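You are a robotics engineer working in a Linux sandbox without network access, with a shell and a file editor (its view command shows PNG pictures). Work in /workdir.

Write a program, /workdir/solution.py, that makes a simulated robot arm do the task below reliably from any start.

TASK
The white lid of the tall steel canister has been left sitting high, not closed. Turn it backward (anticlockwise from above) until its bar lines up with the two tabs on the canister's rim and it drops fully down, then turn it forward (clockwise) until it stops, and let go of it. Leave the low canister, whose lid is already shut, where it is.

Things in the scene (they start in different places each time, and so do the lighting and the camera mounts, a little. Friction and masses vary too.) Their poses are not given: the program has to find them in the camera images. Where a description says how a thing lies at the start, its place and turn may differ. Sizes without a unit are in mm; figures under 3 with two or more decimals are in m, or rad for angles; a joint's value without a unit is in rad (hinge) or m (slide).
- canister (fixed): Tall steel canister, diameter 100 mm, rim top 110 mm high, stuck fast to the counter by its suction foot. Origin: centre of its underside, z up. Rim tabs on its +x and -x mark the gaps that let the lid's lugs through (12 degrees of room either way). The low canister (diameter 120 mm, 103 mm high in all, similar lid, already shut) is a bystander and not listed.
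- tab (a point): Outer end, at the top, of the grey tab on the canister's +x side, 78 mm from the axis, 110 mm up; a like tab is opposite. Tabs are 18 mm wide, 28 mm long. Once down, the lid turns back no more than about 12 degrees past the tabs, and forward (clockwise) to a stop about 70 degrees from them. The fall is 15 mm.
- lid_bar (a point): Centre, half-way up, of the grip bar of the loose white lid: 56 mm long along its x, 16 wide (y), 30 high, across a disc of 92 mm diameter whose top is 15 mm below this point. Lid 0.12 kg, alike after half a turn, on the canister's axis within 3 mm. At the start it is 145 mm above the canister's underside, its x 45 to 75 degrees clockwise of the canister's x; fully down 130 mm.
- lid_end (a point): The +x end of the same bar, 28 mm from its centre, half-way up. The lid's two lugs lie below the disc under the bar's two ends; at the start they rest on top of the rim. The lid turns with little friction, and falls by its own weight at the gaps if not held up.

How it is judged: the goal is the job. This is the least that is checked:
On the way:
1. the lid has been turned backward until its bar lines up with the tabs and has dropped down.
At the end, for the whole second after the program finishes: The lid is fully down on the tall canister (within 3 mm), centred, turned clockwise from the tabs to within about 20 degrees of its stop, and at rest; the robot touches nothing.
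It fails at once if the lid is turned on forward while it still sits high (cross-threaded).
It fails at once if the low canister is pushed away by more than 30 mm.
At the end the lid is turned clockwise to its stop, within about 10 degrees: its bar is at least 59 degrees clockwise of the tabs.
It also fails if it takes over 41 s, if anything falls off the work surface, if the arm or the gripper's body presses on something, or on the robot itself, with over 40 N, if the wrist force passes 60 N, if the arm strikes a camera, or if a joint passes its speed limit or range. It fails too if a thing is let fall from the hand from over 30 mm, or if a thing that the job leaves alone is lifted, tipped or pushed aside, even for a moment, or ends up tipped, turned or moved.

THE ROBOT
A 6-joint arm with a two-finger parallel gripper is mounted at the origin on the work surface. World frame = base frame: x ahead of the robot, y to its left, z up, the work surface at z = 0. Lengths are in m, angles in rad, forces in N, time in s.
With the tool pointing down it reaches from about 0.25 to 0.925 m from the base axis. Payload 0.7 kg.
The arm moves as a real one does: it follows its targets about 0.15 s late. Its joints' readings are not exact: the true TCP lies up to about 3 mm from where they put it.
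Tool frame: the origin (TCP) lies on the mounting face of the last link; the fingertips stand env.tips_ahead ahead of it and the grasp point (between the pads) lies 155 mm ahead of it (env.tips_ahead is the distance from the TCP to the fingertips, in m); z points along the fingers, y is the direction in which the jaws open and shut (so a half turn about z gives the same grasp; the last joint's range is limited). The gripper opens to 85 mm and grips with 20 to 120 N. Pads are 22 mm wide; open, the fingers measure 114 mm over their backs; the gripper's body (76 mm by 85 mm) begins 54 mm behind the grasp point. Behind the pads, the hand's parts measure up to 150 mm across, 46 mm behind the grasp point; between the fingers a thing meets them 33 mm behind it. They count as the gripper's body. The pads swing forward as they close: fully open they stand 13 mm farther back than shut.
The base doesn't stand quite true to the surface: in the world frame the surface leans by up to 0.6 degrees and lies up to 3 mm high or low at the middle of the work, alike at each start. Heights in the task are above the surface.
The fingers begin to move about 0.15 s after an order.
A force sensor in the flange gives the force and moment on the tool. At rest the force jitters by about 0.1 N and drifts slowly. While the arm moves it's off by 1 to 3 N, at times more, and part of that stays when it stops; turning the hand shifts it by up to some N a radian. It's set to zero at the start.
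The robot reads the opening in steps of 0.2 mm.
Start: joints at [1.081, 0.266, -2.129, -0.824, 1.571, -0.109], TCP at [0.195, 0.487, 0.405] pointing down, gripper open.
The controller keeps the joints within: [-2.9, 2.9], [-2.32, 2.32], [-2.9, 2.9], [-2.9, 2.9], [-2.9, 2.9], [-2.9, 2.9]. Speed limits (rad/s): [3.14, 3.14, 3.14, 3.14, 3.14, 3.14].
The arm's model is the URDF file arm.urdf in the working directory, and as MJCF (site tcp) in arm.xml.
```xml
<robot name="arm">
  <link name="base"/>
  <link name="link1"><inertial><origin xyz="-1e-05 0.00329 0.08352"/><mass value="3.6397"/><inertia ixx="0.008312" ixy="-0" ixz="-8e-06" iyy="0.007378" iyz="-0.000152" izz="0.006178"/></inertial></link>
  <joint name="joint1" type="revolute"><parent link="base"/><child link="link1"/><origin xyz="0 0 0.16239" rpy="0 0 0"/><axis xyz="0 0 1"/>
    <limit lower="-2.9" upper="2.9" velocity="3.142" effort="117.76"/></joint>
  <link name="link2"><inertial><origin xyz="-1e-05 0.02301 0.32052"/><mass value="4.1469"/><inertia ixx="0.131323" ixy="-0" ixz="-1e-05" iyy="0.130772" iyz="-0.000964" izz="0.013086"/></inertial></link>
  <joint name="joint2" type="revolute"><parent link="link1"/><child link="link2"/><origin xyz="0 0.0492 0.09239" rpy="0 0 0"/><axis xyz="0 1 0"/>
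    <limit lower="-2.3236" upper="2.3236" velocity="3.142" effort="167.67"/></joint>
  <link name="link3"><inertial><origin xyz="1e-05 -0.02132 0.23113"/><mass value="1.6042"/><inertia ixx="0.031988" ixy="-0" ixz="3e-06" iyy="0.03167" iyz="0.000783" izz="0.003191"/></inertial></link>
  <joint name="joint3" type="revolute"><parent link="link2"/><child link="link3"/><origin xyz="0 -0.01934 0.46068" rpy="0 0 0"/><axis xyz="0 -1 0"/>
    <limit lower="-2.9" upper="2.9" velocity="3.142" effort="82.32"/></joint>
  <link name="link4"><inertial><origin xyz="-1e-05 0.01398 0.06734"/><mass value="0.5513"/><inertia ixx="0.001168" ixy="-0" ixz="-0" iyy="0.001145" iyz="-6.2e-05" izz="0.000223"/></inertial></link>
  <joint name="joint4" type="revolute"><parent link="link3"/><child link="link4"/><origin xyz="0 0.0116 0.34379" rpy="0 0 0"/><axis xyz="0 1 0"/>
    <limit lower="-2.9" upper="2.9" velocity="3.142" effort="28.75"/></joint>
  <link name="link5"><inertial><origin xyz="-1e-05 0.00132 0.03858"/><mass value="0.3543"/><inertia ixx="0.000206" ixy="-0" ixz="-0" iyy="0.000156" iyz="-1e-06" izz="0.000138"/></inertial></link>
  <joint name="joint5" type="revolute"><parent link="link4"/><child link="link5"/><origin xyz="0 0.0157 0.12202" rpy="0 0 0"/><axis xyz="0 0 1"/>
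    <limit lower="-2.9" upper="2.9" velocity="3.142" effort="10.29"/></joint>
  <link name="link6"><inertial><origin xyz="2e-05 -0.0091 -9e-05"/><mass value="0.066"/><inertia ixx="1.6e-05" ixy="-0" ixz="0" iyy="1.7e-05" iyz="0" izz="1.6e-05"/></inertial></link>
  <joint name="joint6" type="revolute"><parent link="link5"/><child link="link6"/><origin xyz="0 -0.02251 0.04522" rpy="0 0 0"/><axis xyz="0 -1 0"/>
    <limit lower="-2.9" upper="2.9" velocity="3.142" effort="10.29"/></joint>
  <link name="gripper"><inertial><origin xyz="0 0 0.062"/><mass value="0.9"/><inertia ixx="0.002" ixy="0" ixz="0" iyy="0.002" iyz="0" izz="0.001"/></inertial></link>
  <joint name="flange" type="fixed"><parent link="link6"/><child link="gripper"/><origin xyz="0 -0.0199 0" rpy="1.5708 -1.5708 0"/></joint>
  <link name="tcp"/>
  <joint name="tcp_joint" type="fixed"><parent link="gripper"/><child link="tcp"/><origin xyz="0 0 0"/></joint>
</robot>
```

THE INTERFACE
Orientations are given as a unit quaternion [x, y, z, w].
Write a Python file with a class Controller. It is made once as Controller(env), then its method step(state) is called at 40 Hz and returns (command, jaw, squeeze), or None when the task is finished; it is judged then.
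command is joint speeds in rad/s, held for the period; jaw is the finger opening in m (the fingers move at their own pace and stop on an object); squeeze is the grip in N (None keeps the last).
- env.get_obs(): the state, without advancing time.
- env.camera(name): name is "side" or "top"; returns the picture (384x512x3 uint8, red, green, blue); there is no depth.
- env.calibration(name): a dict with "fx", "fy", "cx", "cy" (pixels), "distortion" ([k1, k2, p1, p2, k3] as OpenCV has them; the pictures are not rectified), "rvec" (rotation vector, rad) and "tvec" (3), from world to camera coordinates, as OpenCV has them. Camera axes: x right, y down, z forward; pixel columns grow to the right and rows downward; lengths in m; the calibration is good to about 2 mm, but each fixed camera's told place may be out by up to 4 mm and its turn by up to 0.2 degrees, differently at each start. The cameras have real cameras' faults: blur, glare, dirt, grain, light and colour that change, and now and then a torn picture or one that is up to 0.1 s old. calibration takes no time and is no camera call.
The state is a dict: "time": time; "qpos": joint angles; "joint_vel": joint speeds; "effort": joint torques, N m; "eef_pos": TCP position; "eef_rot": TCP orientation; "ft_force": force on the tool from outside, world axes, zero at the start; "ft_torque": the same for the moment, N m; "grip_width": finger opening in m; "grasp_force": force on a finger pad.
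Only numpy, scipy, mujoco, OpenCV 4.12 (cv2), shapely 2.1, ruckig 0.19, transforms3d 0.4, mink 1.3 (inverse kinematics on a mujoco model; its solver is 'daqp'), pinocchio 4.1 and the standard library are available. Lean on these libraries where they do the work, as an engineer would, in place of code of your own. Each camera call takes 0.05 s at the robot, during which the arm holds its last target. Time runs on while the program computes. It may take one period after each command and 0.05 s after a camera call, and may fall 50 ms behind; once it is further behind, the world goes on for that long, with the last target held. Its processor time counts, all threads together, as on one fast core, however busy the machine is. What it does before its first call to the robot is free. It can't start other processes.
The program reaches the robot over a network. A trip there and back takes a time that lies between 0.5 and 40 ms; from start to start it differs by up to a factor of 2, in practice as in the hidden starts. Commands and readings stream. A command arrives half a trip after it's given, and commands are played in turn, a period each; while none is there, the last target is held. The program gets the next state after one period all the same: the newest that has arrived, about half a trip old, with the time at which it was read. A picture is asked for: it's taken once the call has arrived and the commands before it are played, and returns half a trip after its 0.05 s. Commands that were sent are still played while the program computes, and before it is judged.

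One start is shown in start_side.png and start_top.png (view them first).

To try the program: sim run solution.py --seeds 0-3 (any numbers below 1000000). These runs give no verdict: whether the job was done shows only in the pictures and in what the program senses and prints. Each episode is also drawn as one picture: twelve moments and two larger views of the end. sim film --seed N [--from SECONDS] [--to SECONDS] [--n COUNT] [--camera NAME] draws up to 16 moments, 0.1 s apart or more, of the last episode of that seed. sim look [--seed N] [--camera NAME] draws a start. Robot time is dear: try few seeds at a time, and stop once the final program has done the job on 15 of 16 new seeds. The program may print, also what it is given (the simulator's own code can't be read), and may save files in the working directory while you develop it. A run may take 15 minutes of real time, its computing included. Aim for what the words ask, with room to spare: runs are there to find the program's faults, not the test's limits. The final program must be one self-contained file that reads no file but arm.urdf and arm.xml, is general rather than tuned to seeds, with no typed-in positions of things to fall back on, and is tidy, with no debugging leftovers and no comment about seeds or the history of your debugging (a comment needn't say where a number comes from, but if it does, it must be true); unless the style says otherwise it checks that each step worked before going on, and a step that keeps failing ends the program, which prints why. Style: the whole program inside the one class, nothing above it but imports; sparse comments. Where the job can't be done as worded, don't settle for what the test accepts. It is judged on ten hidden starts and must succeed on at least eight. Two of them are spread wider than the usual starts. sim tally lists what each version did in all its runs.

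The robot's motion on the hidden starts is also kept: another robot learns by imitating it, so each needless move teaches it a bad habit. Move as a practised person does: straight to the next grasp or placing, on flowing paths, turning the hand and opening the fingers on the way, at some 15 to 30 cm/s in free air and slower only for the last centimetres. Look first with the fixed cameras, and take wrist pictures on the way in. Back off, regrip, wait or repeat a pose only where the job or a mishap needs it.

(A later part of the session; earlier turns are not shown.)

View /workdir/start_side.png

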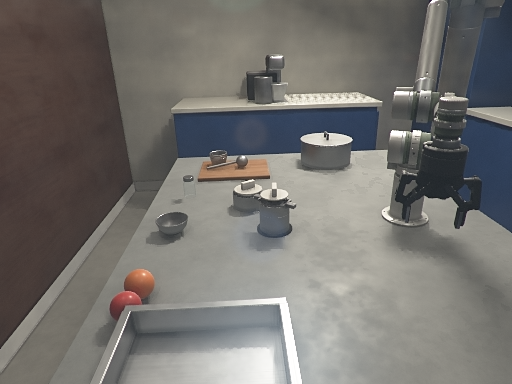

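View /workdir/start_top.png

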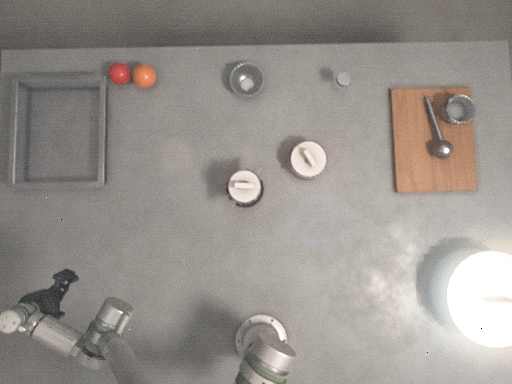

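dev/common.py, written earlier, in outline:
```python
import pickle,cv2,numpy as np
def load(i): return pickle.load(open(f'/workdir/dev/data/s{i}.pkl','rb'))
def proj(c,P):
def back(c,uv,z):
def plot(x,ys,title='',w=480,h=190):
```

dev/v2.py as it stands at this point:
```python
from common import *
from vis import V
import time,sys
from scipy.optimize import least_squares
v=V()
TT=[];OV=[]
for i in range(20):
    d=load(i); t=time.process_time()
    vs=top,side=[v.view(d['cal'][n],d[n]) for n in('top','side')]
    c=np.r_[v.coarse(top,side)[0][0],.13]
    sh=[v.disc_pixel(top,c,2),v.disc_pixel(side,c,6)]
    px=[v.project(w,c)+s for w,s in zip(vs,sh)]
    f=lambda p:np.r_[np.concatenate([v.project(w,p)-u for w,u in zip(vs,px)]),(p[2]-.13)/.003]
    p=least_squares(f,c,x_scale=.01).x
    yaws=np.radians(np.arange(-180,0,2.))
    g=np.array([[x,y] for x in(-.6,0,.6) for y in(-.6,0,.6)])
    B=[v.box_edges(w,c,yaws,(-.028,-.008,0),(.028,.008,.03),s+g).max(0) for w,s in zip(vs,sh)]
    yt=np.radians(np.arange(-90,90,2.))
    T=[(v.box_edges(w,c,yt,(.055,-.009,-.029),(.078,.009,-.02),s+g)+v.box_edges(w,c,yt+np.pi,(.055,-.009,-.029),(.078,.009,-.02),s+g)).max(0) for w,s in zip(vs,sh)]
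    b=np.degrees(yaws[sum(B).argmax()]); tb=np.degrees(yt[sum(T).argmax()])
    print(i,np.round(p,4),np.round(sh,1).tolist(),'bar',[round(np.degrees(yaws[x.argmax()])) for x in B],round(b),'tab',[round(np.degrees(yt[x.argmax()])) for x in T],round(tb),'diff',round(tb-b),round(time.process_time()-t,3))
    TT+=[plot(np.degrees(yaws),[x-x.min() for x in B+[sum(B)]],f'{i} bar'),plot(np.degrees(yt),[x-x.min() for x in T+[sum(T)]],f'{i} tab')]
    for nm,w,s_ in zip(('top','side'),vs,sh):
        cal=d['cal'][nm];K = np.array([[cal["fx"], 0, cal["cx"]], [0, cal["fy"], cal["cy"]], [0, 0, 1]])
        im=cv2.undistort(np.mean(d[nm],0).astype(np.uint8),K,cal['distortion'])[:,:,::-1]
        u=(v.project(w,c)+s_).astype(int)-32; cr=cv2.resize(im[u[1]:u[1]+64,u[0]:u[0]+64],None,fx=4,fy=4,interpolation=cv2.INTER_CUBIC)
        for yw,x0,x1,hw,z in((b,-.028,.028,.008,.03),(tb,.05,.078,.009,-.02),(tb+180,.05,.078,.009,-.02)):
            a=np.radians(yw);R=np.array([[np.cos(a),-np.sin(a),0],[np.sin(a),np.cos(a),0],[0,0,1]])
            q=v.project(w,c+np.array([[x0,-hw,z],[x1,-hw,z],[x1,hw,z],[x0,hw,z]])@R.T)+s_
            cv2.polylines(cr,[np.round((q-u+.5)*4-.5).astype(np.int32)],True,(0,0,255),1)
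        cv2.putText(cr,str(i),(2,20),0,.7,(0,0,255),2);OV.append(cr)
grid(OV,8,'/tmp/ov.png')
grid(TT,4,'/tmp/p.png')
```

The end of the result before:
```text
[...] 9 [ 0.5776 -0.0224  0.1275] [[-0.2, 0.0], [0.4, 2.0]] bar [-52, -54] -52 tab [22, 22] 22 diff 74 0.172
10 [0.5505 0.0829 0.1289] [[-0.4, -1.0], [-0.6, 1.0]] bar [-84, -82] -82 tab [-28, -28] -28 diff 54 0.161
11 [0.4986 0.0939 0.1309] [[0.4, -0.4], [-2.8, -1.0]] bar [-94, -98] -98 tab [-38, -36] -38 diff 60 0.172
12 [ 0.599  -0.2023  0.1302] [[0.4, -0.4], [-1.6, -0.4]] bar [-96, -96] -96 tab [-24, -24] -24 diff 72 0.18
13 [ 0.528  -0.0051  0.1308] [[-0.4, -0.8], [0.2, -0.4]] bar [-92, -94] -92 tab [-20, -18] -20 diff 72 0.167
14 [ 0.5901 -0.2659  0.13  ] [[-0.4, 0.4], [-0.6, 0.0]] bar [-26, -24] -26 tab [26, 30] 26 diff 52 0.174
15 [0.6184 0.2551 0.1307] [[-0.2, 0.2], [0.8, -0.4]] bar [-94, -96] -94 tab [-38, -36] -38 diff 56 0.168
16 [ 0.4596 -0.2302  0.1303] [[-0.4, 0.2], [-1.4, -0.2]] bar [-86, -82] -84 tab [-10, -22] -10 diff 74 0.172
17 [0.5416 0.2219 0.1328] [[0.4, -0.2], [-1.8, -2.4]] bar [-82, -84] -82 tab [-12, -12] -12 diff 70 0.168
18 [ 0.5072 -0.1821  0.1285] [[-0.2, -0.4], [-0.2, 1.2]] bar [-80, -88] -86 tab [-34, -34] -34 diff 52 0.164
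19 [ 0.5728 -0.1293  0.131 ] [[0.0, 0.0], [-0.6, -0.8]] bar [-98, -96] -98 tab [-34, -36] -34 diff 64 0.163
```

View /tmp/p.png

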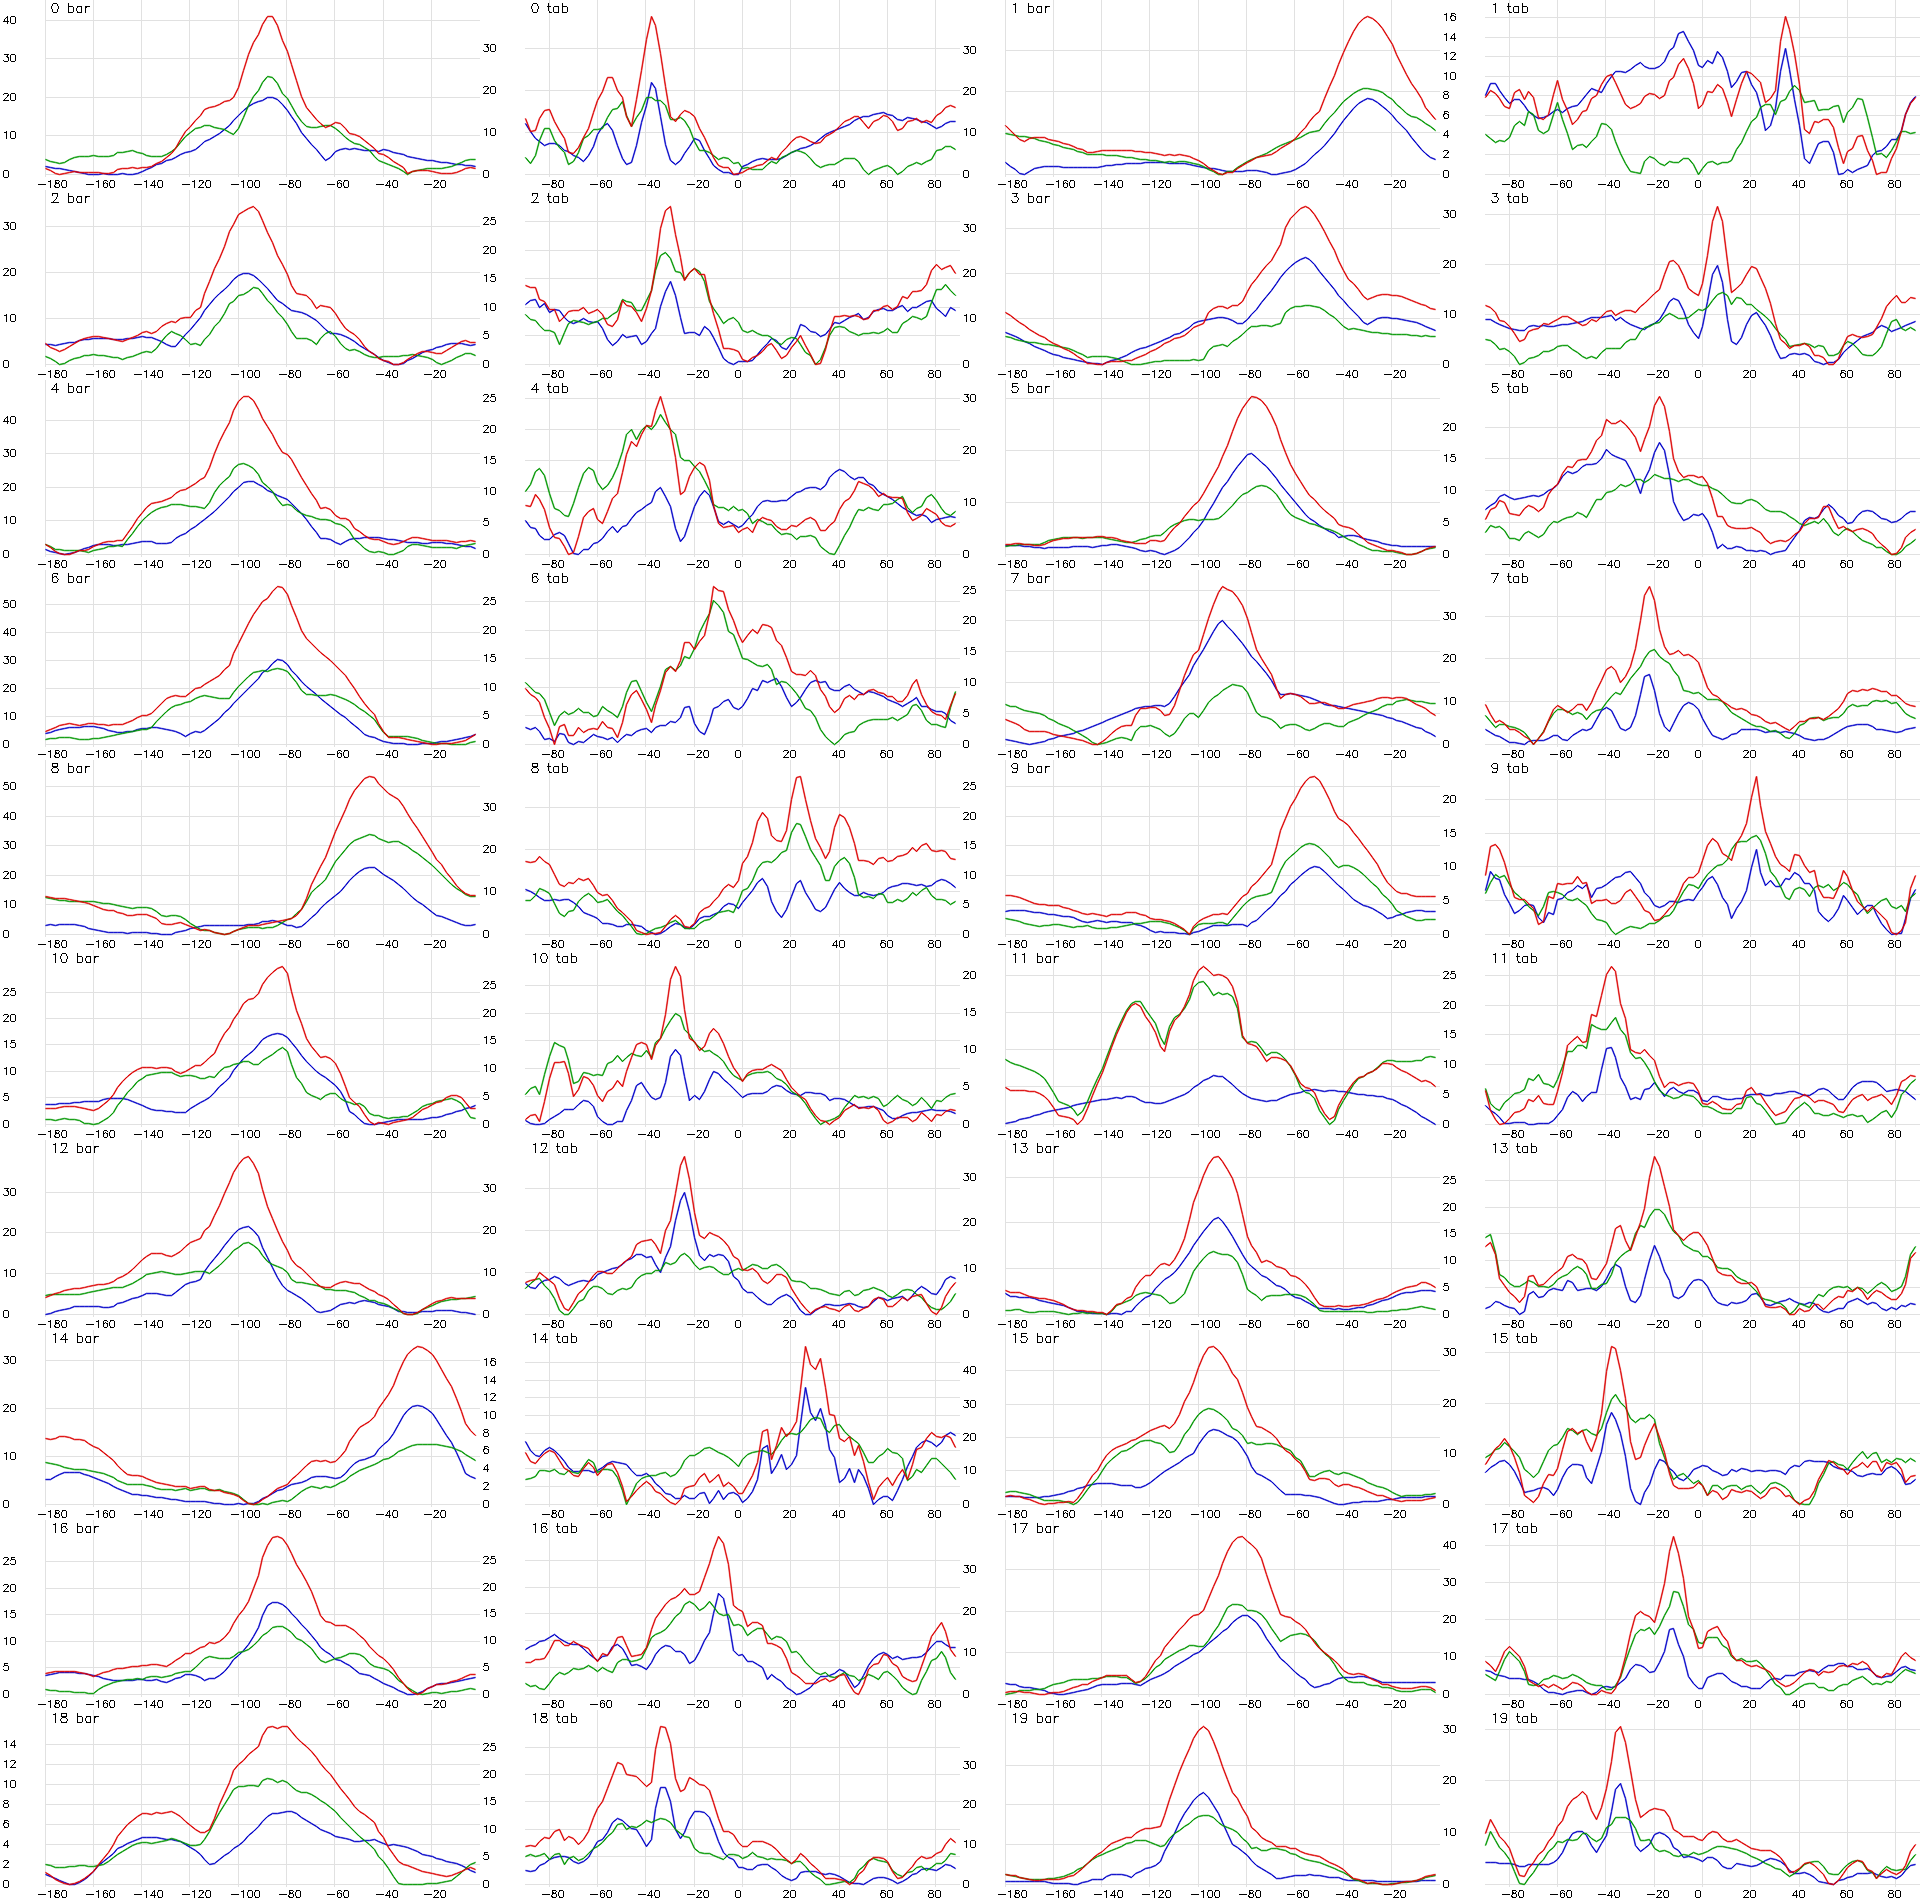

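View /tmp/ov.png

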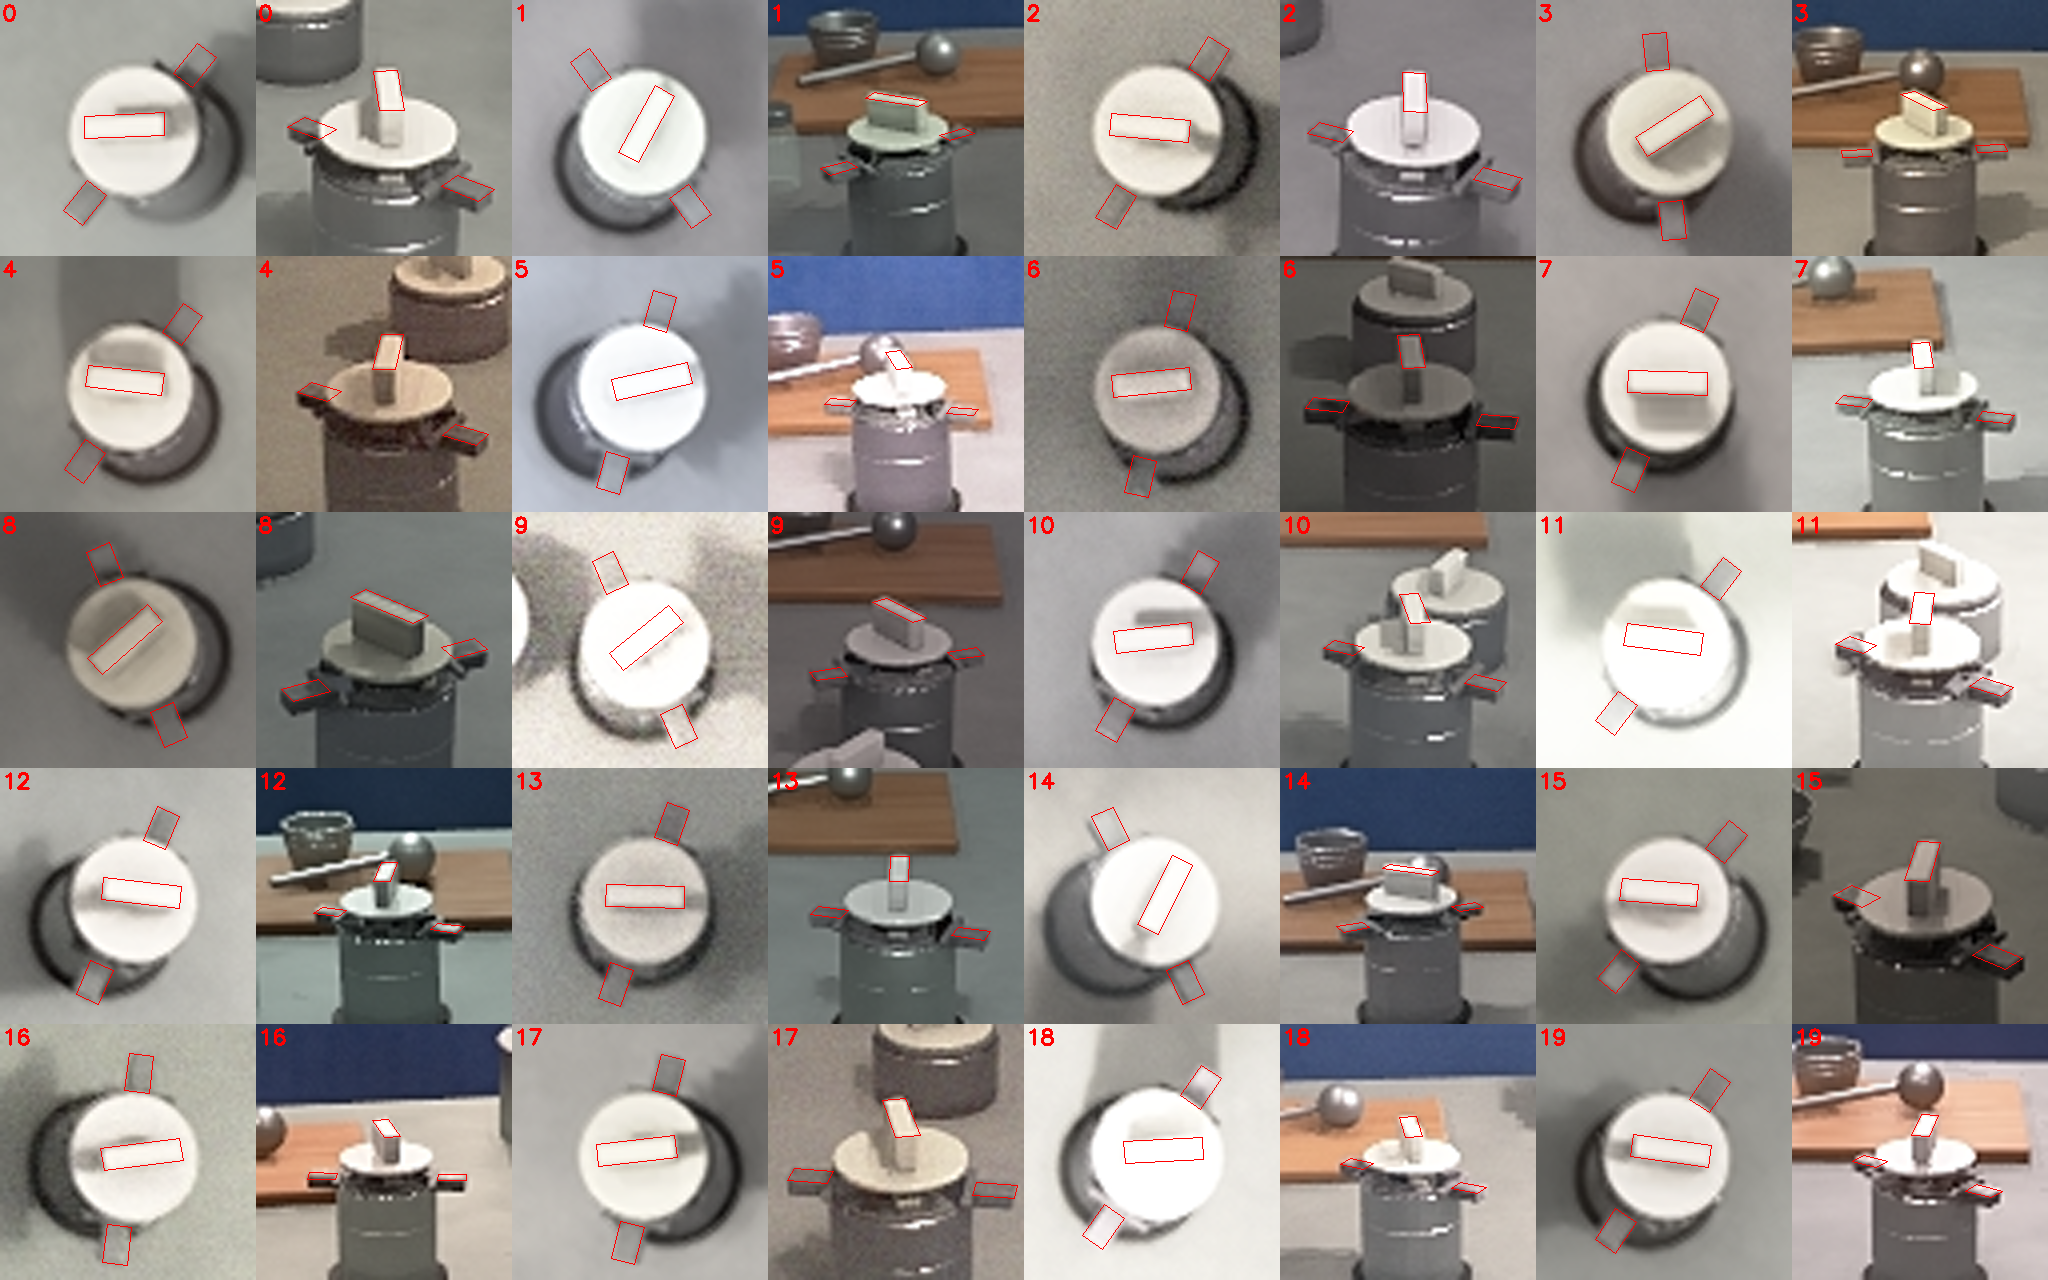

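```bash
cd /workdir; cat > solution.py <<'E'
import cv2
import mink
import mujoco
import numpy as np
from ruckig import InputParameter, Ruckig, Trajectory
from scipy.optimize import least_squares
from scipy.spatial.transform import Rotation


class Controller:
    """Closes the bayonet lid: find it with both cameras, then turn it by feel."""

    DT = 0.025
    DEG = np.pi / 180
    DISC_R, DISC_Z, FOOT_R, FALL = 0.046, 0.130, 0.058, 0.015
    # Opposite corners of boxes, from the centre of the raised disc.
    BAR = ((-0.028, -0.008, 0.0), (0.028, 0.008, 0.030))
    TAB = ((0.055, -0.009, -0.029), (0.078, 0.009, -0.020))
    JAW_CLEAR, SQUEEZE, PRESS = 0.048, 30.0, 6.0

    class Failure(Exception):
        pass

    def __init__(self, env):
        self.env = env
        self.model = mujoco.MjModel.from_xml_path("arm.xml")
        self.arm = mink.Configuration(self.model)
        self.reach = mink.FrameTask("tcp", "site", position_cost=1.0, orientation_cost=0.3)
        self.limits = [mink.ConfigurationLimit(self.model),
                       mink.VelocityLimit(self.model, {f"joint{i}": 2.5 for i in range(1, 7)})]
        self.script = self.job()

    def step(self, state):
        self.state = state
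        try:
            return next(self.script, None)
        except self.Failure as why:
            print("Stopped:", why)
            return None

    def job(self):
        centre, bar, tabs = self.look()
        print('seen', centre.round(4), np.degrees([bar, tabs]).round())
        self.arm.update(self.state["qpos"])
        self.pos, self.yaw = self.measured_pose()
        self.jaw = self.JAW_CLEAR
        self.phase = 'approach'
        yaw = self.grasp_yaw(centre, bar + 3 * self.DEG)
        tabs = yaw + tabs - bar - 3 * self.DEG
        yield from self.approach(centre + [0, 0, self.env.tips_ahead + 0.008], yaw)
        self.phase = 'grip'
        yield from self.grip()
        self.phase = 'back'
        yield from self.turn_back(tabs)
        self.phase = 'fwd'
        yield from self.turn_forward(tabs)
        self.phase = 'release'
        yield from self.release()

    # Vision

    def look(self):
        for _ in range(3):
            frames = {"top": [], "side": []}
            for name in ("top", "side") * 3:
                frames[name].append(self.env.camera(name))
            views = [self.make_view(self.env.calibration(n), f) for n, f in frames.items()]
            guess = self.find_canister(*views)
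            if guess is not None:
                return self.fit_lid(views, guess)
        raise self.Failure("no tall canister with a raised lid in the pictures")

    @staticmethod
    def make_view(cal, frames):
        K = np.array([[cal["fx"], 0, cal["cx"]], [0, cal["fy"], cal["cy"]], [0, 0, 1]])
        R = cv2.Rodrigues(np.asarray(cal["rvec"], float))[0]
        t = np.asarray(cal["tvec"], float)
        img = sum(f.astype(np.float32) for f in frames) / len(frames)
        img = cv2.undistort(img, K, np.asarray(cal["distortion"], float))
        img = cv2.GaussianBlur(np.log(img + 20), (0, 0), 0.6)
        return {"P": K @ np.c_[R, t], "eye": -R.T @ t, "grey": cv2.cvtColor(img, cv2.COLOR_RGB2GRAY),
                "grad": [cv2.Sobel(img, -1, dx, 1 - dx, scale=1 / 8) for dx in (1, 0)]}

    @staticmethod
    def project(view, points):
        h = points @ view["P"][:, :3].T + view["P"][:, 3]
        return h[..., :2] / h[..., 2:]

    def find_canister(self, top, side):
        """The place where both cameras see a bright disc at lid height above a dark foot."""
        x0, y0, cell, shape = 0.2, -0.6, 0.003, (250, 400)

        def bright_disc(view, z, radius):
            H = view["P"] @ np.array([[cell, 0, x0], [0, cell, y0], [0, 0, z], [0, 0, 1]])
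            flat = cv2.warpPerspective(view["grey"], H, shape, flags=cv2.INTER_LINEAR | cv2.WARP_INVERSE_MAP,
                                       borderMode=cv2.BORDER_REPLICATE)
            gx, gy = (cv2.Sobel(flat, -1, dx, 1 - dx, scale=1 / 8) for dx in (1, 0))
            size = np.hypot(gx, gy) + 0.015
            n = int(radius / cell) + 3
            y, x = np.mgrid[-n:n + 1, -n:n + 1]
            r = np.hypot(x, y) + 1e-9
            ring = np.exp(-0.5 * ((r - radius / cell) / 0.7) ** 2)
            ring /= ring.sum()
            return -cv2.filter2D(gx / size, -1, ring * x / r) - cv2.filter2D(gy / size, -1, ring * y / r)

        slack = np.ones((17, 9), np.uint8)  # room for the cameras' disagreement
        cues = (bright_disc(top, self.DISC_Z, self.DISC_R),
                cv2.dilate(bright_disc(side, self.DISC_Z, self.DISC_R), slack),
                cv2.dilate(-bright_disc(top, 0.002, self.FOOT_R), None)
                + cv2.dilate(-bright_disc(side, 0.002, self.FOOT_R), slack))
        score = np.clip(cues, 0, 1).prod(axis=0)
        row, col = np.unravel_index(score.argmax(), score.shape)
        if score[row, col] < 0.15:
            return None
        return np.array([x0 + cell * col, y0 + cell * row, self.DISC_Z])

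    def fit_lid(self, views, guess):
        """Centre of the disc, and the directions of the bar and of the tabs."""
        shifts = [self.disc_shift(v, guess, reach) for v, reach in zip(views, (2, 6))]
        pixels = [self.project(v, guess) + s for v, s in zip(views, shifts)]

        def misfit(p):
            top, side = (self.project(v, p) - uv for v, uv in zip(views, pixels))
            return np.r_[top, side, (p[2] - self.DISC_Z) / 0.003]

        centre = least_squares(misfit, guess, x_scale=0.01).x
        yaws = np.arange(0, 180, 2) * self.DEG
        nudges = np.mgrid[-1:2, -1:2].reshape(2, -1).T * 0.6
        bar = tabs = 0
        for view, shift in zip(views, shifts):
            bar += self.box_edges(view, guess, self.BAR, yaws, shift + nudges).max(axis=0)
            tabs += sum(self.box_edges(view, guess, self.TAB, yaws + half, shift + nudges)
                        for half in (0, np.pi)).max(axis=0)
        apart = (yaws[None] - yaws[:, None]) % np.pi
        unlikely = np.maximum(np.abs(apart / self.DEG - 60) - 17, 0)
        i, j = np.unravel_index((bar[:, None] + tabs[None] - unlikely).argmax(), apart.shape)
        return centre, yaws[i], yaws[i] + apart[i, j]

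    @staticmethod
    def gradients(view, lines):
        """Colour gradient across and along lines of pixels."""
        t = np.gradient(lines, axis=-2)
        t /= np.linalg.norm(t, axis=-1, keepdims=True) + 1e-9
        uv = lines.reshape(-1, lines.shape[-2], 2).astype(np.float32)
        gx, gy = (cv2.remap(g, uv, None, cv2.INTER_LINEAR).reshape(*lines.shape[:-1], 3) for g in view["grad"])
        return gx * t[..., 1:] - gy * t[..., :1], gx * t[..., :1] + gy * t[..., 1:]

    def disc_shift(self, view, centre, reach):
        """Pixel shift that lays the disc's outline on the picture."""
        a = np.linspace(0, 2 * np.pi, 72, endpoint=False)
        outline = self.project(view, centre + self.DISC_R * np.c_[np.cos(a), np.sin(a), 0 * a])
        best = np.zeros(2)
        for steps in (np.arange(-reach, reach + 1), np.linspace(-1, 1, 11)):
            shifts = best + np.stack(np.meshgrid(steps, steps), -1).reshape(-1, 2)
            g = self.gradients(view, outline + shifts[:, None])[0].mean(axis=-1)
            best = shifts[(g / (np.abs(g) + 0.1)).mean(axis=-1).argmax()]
        return best

    def box_edges(self, view, centre, box, yaws, shifts):
        """How well a box's visible edges fit the picture, for each pixel shift and each yaw."""
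        box = np.array(box)
        R = Rotation.from_rotvec(np.outer(yaws, [0, 0, 1])).as_matrix()
        eye = (view["eye"] - centre) @ R
        facing = np.clip(np.stack([box[0] - eye, eye - box[1]]) / 0.2, 0, 1)
        total = 0
        for axis, i, j in np.ndindex(3, 2, 2):
            m, n = (axis + 1) % 3, (axis + 2) % 3
            seen = np.maximum(facing[i, :, m], facing[j, :, n])
            if not seen.any():
                continue
            edge = box[0] + np.outer(np.linspace(0.1, 0.9, 10), box[1] - box[0])
            edge[:, m], edge[:, n] = box[i, m], box[j, n]
            uv = self.project(view, centre + edge @ R.transpose(0, 2, 1))
            across, along = self.gradients(view, uv + shifts[:, None, None])
            strength = np.linalg.norm(across.mean(axis=-2), axis=-1)
            clutter = np.sqrt((across.var(axis=-2) + 3 * along.mean(axis=-2) ** 2).sum(axis=-1))
            length = np.linalg.norm(uv[:, -1] - uv[:, 0], axis=-1)
            total += seen * length * (strength / (strength + clutter + 0.04) - 0.25)
        return total

    # Motion

    def measured_pose(self):
        x_axis = Rotation.from_quat(self.state["eef_rot"]).apply([1, 0, 0])
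        yaw = np.arctan2(x_axis[1], x_axis[0])
        near = self.state["qpos"][0] - self.state["qpos"][5]
        return np.array(self.state["eef_pos"]), near + (yaw - near + np.pi) % (2 * np.pi) - np.pi

    def command(self):
        """Joint speeds that take the arm's target to self.pos and self.yaw, tool down."""
        down = mink.SO3.from_rpy_radians(np.pi, 0.0, self.yaw)
        self.reach.set_target(mink.SE3.from_rotation_and_translation(down, self.pos))
        speeds = mink.solve_ik(self.arm, [self.reach], self.DT, "daqp", 1e-8, limits=self.limits)
        self.arm.integrate_inplace(speeds, self.DT)
        return speeds, self.jaw, self.SQUEEZE

    def grasp_yaw(self, centre, bar):
        """Of the equivalent grasps, the nearest that leaves the last joint room for both turns."""
        yaws = bar + np.pi * np.arange(-2, 3)
        wrist = np.arctan2(centre[1], centre[0]) - yaws
        overrun = np.maximum(np.maximum(wrist + 40 * self.DEG, 100 * self.DEG - wrist) - 2.8, 0)
        return yaws[np.argmin(100 * overrun + np.abs(wrist - self.state["qpos"][5]))]

    @staticmethod
    def profile(distance, speed, accel, jerk):
        """Duration of a smooth move, and the share of it done at a given time."""
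        distance = max(distance, 1e-4)
        move, path = InputParameter(1), Trajectory(1)
        move.target_position = [distance]
        move.max_velocity, move.max_acceleration, move.max_jerk = [speed], [accel], [jerk]
        Ruckig(1).calculate(move, path)
        return path.duration, lambda t: path.at_time(np.clip(t, 0, path.duration))[0][0] / distance

    def approach(self, goal, yaw):
        start, yaw0 = self.pos.copy(), self.yaw
        t_over, over = self.profile(np.linalg.norm((goal - start)[:2]), 0.30, 0.6, 3.0)
        t_down, down = self.profile(abs(goal[2] - start[2]), 0.15, 0.3, 1.5)
        delay = max(t_over - 0.55 * t_down, 0)
        for t in np.arange(0, delay + t_down, self.DT) + self.DT:
            self.pos = start + (goal - start) * [over(t), over(t), down(t - delay)]
            self.yaw = yaw0 + (yaw - yaw0) * over(t)
            yield self.command()

    def feel(self):
        return self.state["ft_force"] - self.zero[:3], self.state["ft_torque"][2] - self.zero[5]

    def comply(self, spin, press, sink=0.0):
        force, _ = self.feel()
        side = force[:2] * max(1 - 2.0 / (np.linalg.norm(force[:2]) + 1e-9), 0)
        self.pos[:2] += np.clip(0.0004 * side, -0.02, 0.02) * self.DT
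        self.pos[2] += (np.clip(0.0003 * (force[2] - press), -0.02, 0.02) - sink) * self.DT
        self.yaw += spin * self.DT
        return self.command()

    def grip(self):
        for _ in range(10):
            yield self.command()
        self.zero = np.r_[self.state["ft_force"], self.state["ft_torque"]]
        self.jaw = 0.0
        for _ in range(50):
            yield self.comply(0, 0)
        for _ in range(50):
            yield self.comply(0, self.PRESS)

    def turn_back(self, tabs):
        while self.yaw < tabs:
            yield self.comply(0.6, self.PRESS)
        for _ in range(200):
            yield self.comply(0, self.PRESS, 0.008 if self.feel()[0][2] < 4 else 0)
            if _ > 20 and self.feel()[0][2] > 5: break

    def turn_forward(self, tabs):
        while self.yaw > tabs - 85 * self.DEG and self.feel()[1] < 0.4:
            yield self.comply(-0.6 if self.yaw > tabs - 60 * self.DEG else -0.25, 4)
        for _ in range(20):
            yield self.comply(0, 4)

    def release(self):
        self.jaw = self.JAW_CLEAR
        for _ in range(20):
            yield self.command()
        start = self.pos.copy()
        t_up, up = self.profile(0.06, 0.2, 0.6, 3.0)
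        for t in np.arange(0, t_up, self.DT) + self.DT:
            self.pos = start + [0, 0, 0.06 * up(t)]
            yield self.command()
E
cat > dev/wrap.txt <<'E'


import pickle, time
Base = Controller
class Controller(Base):
    def __init__(s, env):
        s.log=[]; s.pics=[]; s.name='%d_%d'%(time.time()*1000,np.random.default_rng().integers(1e6)); print('LOG',s.name)
        super().__init__(env)
    def make_view(s,cal,frames):
        s.pics.append((cal,frames)); return Base.make_view(cal,frames)
    def step(s, st):
        r=super().step(st)
        if hasattr(s,'pos'):
            g=s.script; names=[]
            while g is not None and hasattr(g,'gi_code'): names.append(g.gi_code.co_name); g=g.gi_yieldfrom
            s.log.append(dict(st,pos=s.pos.copy(),yaw=s.yaw,myaw=s.measured_pose()[1],phase=names[-1] if names else '',zero=np.array(getattr(s,'zero',np.zeros(6))),qt=s.arm.q))
        if r is None or len(s.log)%400==0: pickle.dump((s.log,s.pics),open(f'dev/logs/{s.name}.pkl','wb'))
        return r
E
mkdir -p dev/logs
cat > dev/run.sh <<'E'
cd /workdir; cat solution.py dev/wrap.txt > dev/logged.py; sim run dev/logged.py --seeds $1 | tee /tmp/o.txt | grep -v LOG
python3 - <<'P'
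import re,os
for s,n in re.findall(r'seed (\d+):.*?LOG (\S+)',open('/tmp/o.txt').read(),re.S):
    if os.path.exists(f'dev/logs/{n}.pkl'): os.rename(f'dev/logs/{n}.pkl',f'dev/logs/s{s}.pkl')
P
E
cat > dev/show.py <<'E'
from common import *
import sys
T=[]
for s in sys.argv[1:]:
    L,_=pickle.load(open(f'/workdir/dev/logs/s{s}.pkl','rb'))
    ph=[(l['phase'],round(l['time'],2)) for i,l in enumerate(L) if i==0 or l['phase']!=L[i-1]['phase']]; print(s,ph,L[-1]['time'])
    k=max(next(i for i,l in enumerate(L) if l['phase']!='approach')-12,0); L=L[k:]
    g=lambda n:np.array([l[n] for l in L]); t=g('time'); z=L[-1]['zero']; p0=L[12]['pos']
    P=(g('eef_pos')-p0)*1e3; C=(g('pos')-p0)*1e3; cl=lambda x:np.clip(x,-25,5)
    T+=[plot(t,list((g('ft_force')-z[:3]).T),s+' F',640,260),plot(t,list((g('ft_torque')-z[3:6]).T),'M',640,260),plot(t,[g('grip_width')*1e3,g('grasp_force')],'w, grasp',640,260),
        plot(t,[P[:,0],P[:,1],C[:,0],C[:,1]],'xy',640,260),plot(t,[cl(P[:,2]),cl(C[:,2])],'z',640,260),plot(t,[np.degrees(g('myaw')-L[12]['yaw']),np.degrees(g('yaw')-L[12]['yaw'])],'yaw',640,260)]
grid(T,3,'/tmp/p.png')
E
bash dev/run.sh 0-1; cd dev; python3 show.py 0 1; ls ../pics
```

View /tmp/p.png

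```text
seed 0: ran (14.87 s, 0.15 s of it while the program computed)
  peaks (forces smoothed over 0.04 s; joint_speed as a share of its limit): {'wrist_N': 29.45, 'joint_speed': 0.47}
  printed:
    seen [0.5231 0.2627 0.1304] [ 92. 142.]
seed 1: ran (13.83 s, 0.15 s of it while the program computed)
  peaks (forces smoothed over 0.04 s; joint_speed as a share of its limit): {'wrist_N': 20.98, 'joint_speed': 0.22}
  printed:
    seen [ 0.6119 -0.1057  0.1301] [150. 214.]
seed 0 drawn, picture: /workdir/pics/film_22_0.png
seed 1 drawn, picture: /workdir/pics/film_22_1.png
2 run
0 [('approach', 0.0), ('grip', 3.17), ('turn_back', 5.92), ('turn_forward', 9.22), ('release', 12.18), ('job', 13.55)] 13.55
1 [('approach', 0.0), ('grip', 4.31), ('turn_back', 7.06), ('turn_forward', 10.28), ('release', 11.13), ('job', 12.51)] 12.5083
film_22_0.png
film_22_1.png
```

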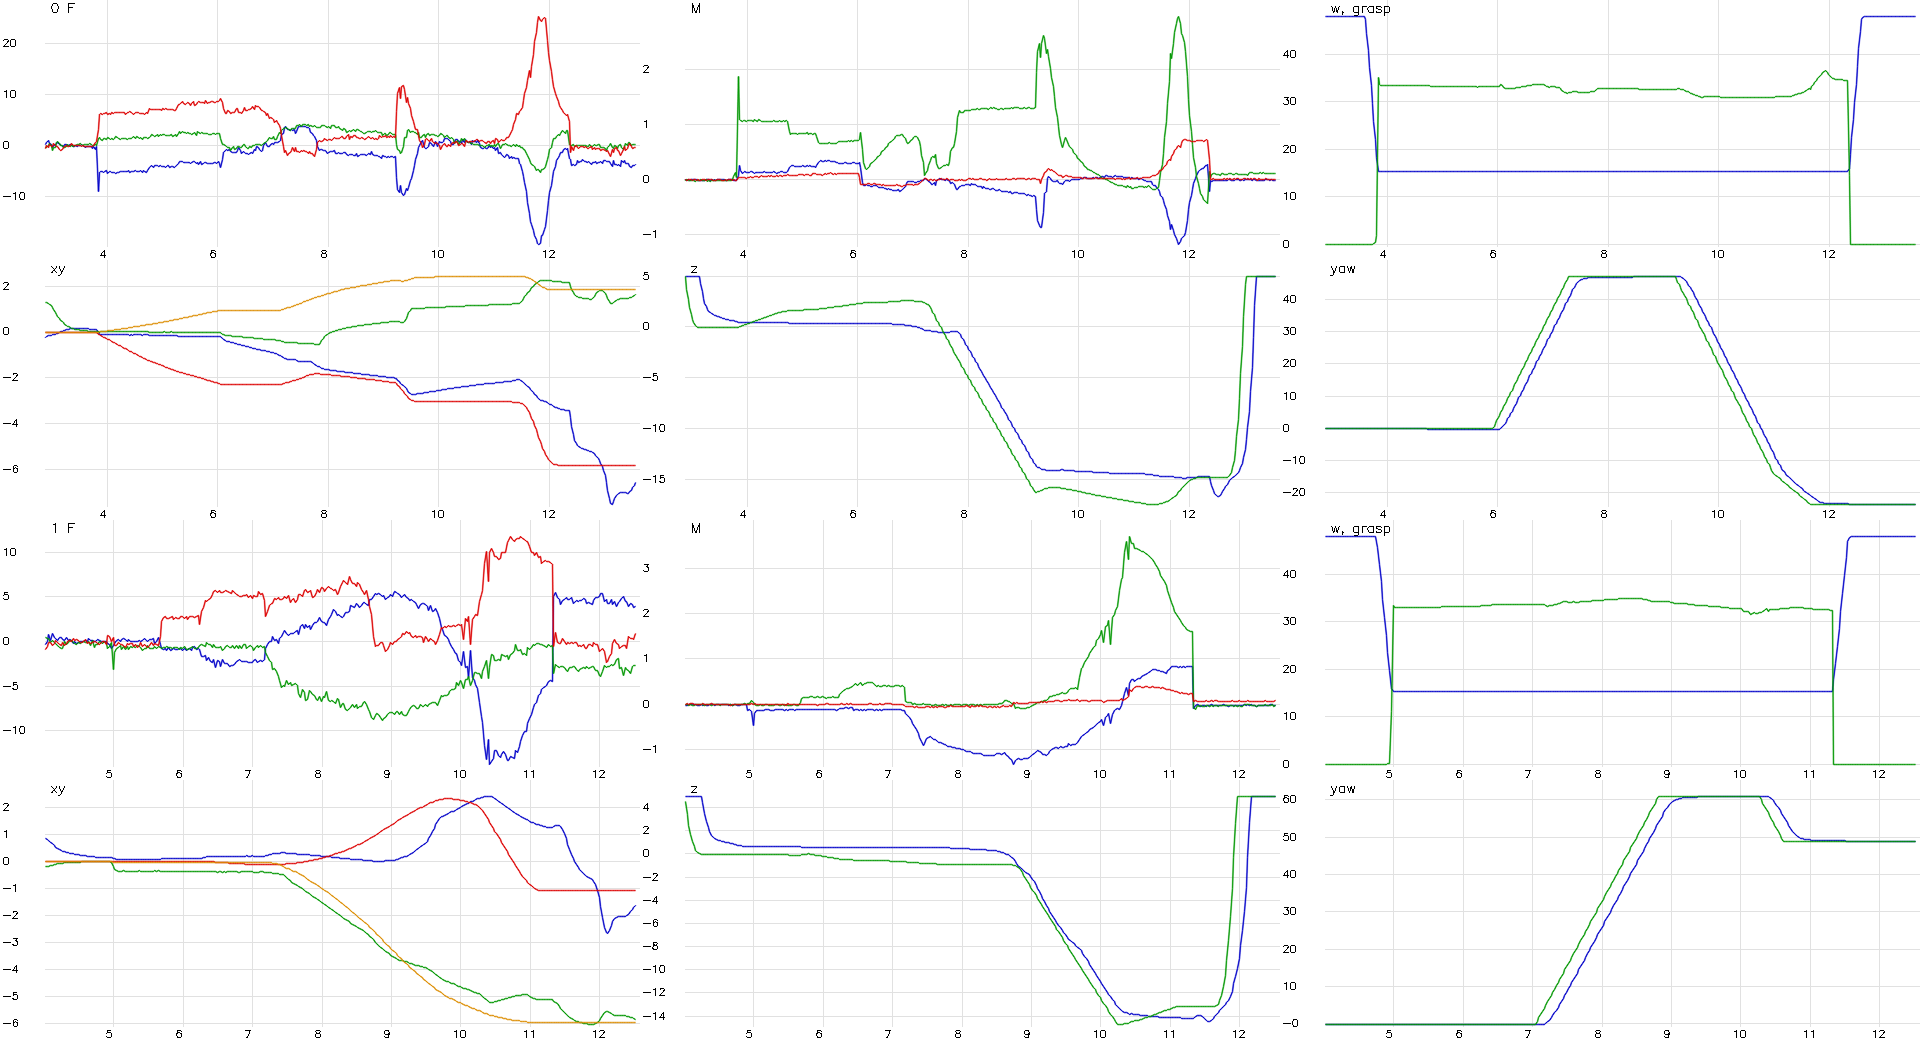

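View /workdir/pics/film_22_0.png

```bash
cd /workdir/dev; cat > showq.py <<'E'
from common import *
import sys
T=[]
for s in sys.argv[1:]:
    L,_=pickle.load(open(f'/workdir/dev/logs/s{s}.pkl','rb'))
    k=max(next(i for i,l in enumerate(L) if l['phase']!='approach')-12,0); L=L[k:-25]
    g=lambda n:np.array([l[n] for l in L]); t=g('time'); q=g('qpos'); qt=g('qt'); e=g('effort')
    for j in range(5): T.append(plot(t,[(q[:,j]-qt[12,j])*1e3,(qt[:,j]-qt[12,j])*1e3,e[:,j]-e[12,j]],f'{s} q{j+1} mrad, target, effort',640,260))
    T.append(plot(t,[(q[:,5]-qt[:,5])*1e3,e[:,5]*100],'q6 err',640,260))
grid(T,3,'/tmp/q.png')
E
python3 showq.py 0 1
```

View /tmp/q.png

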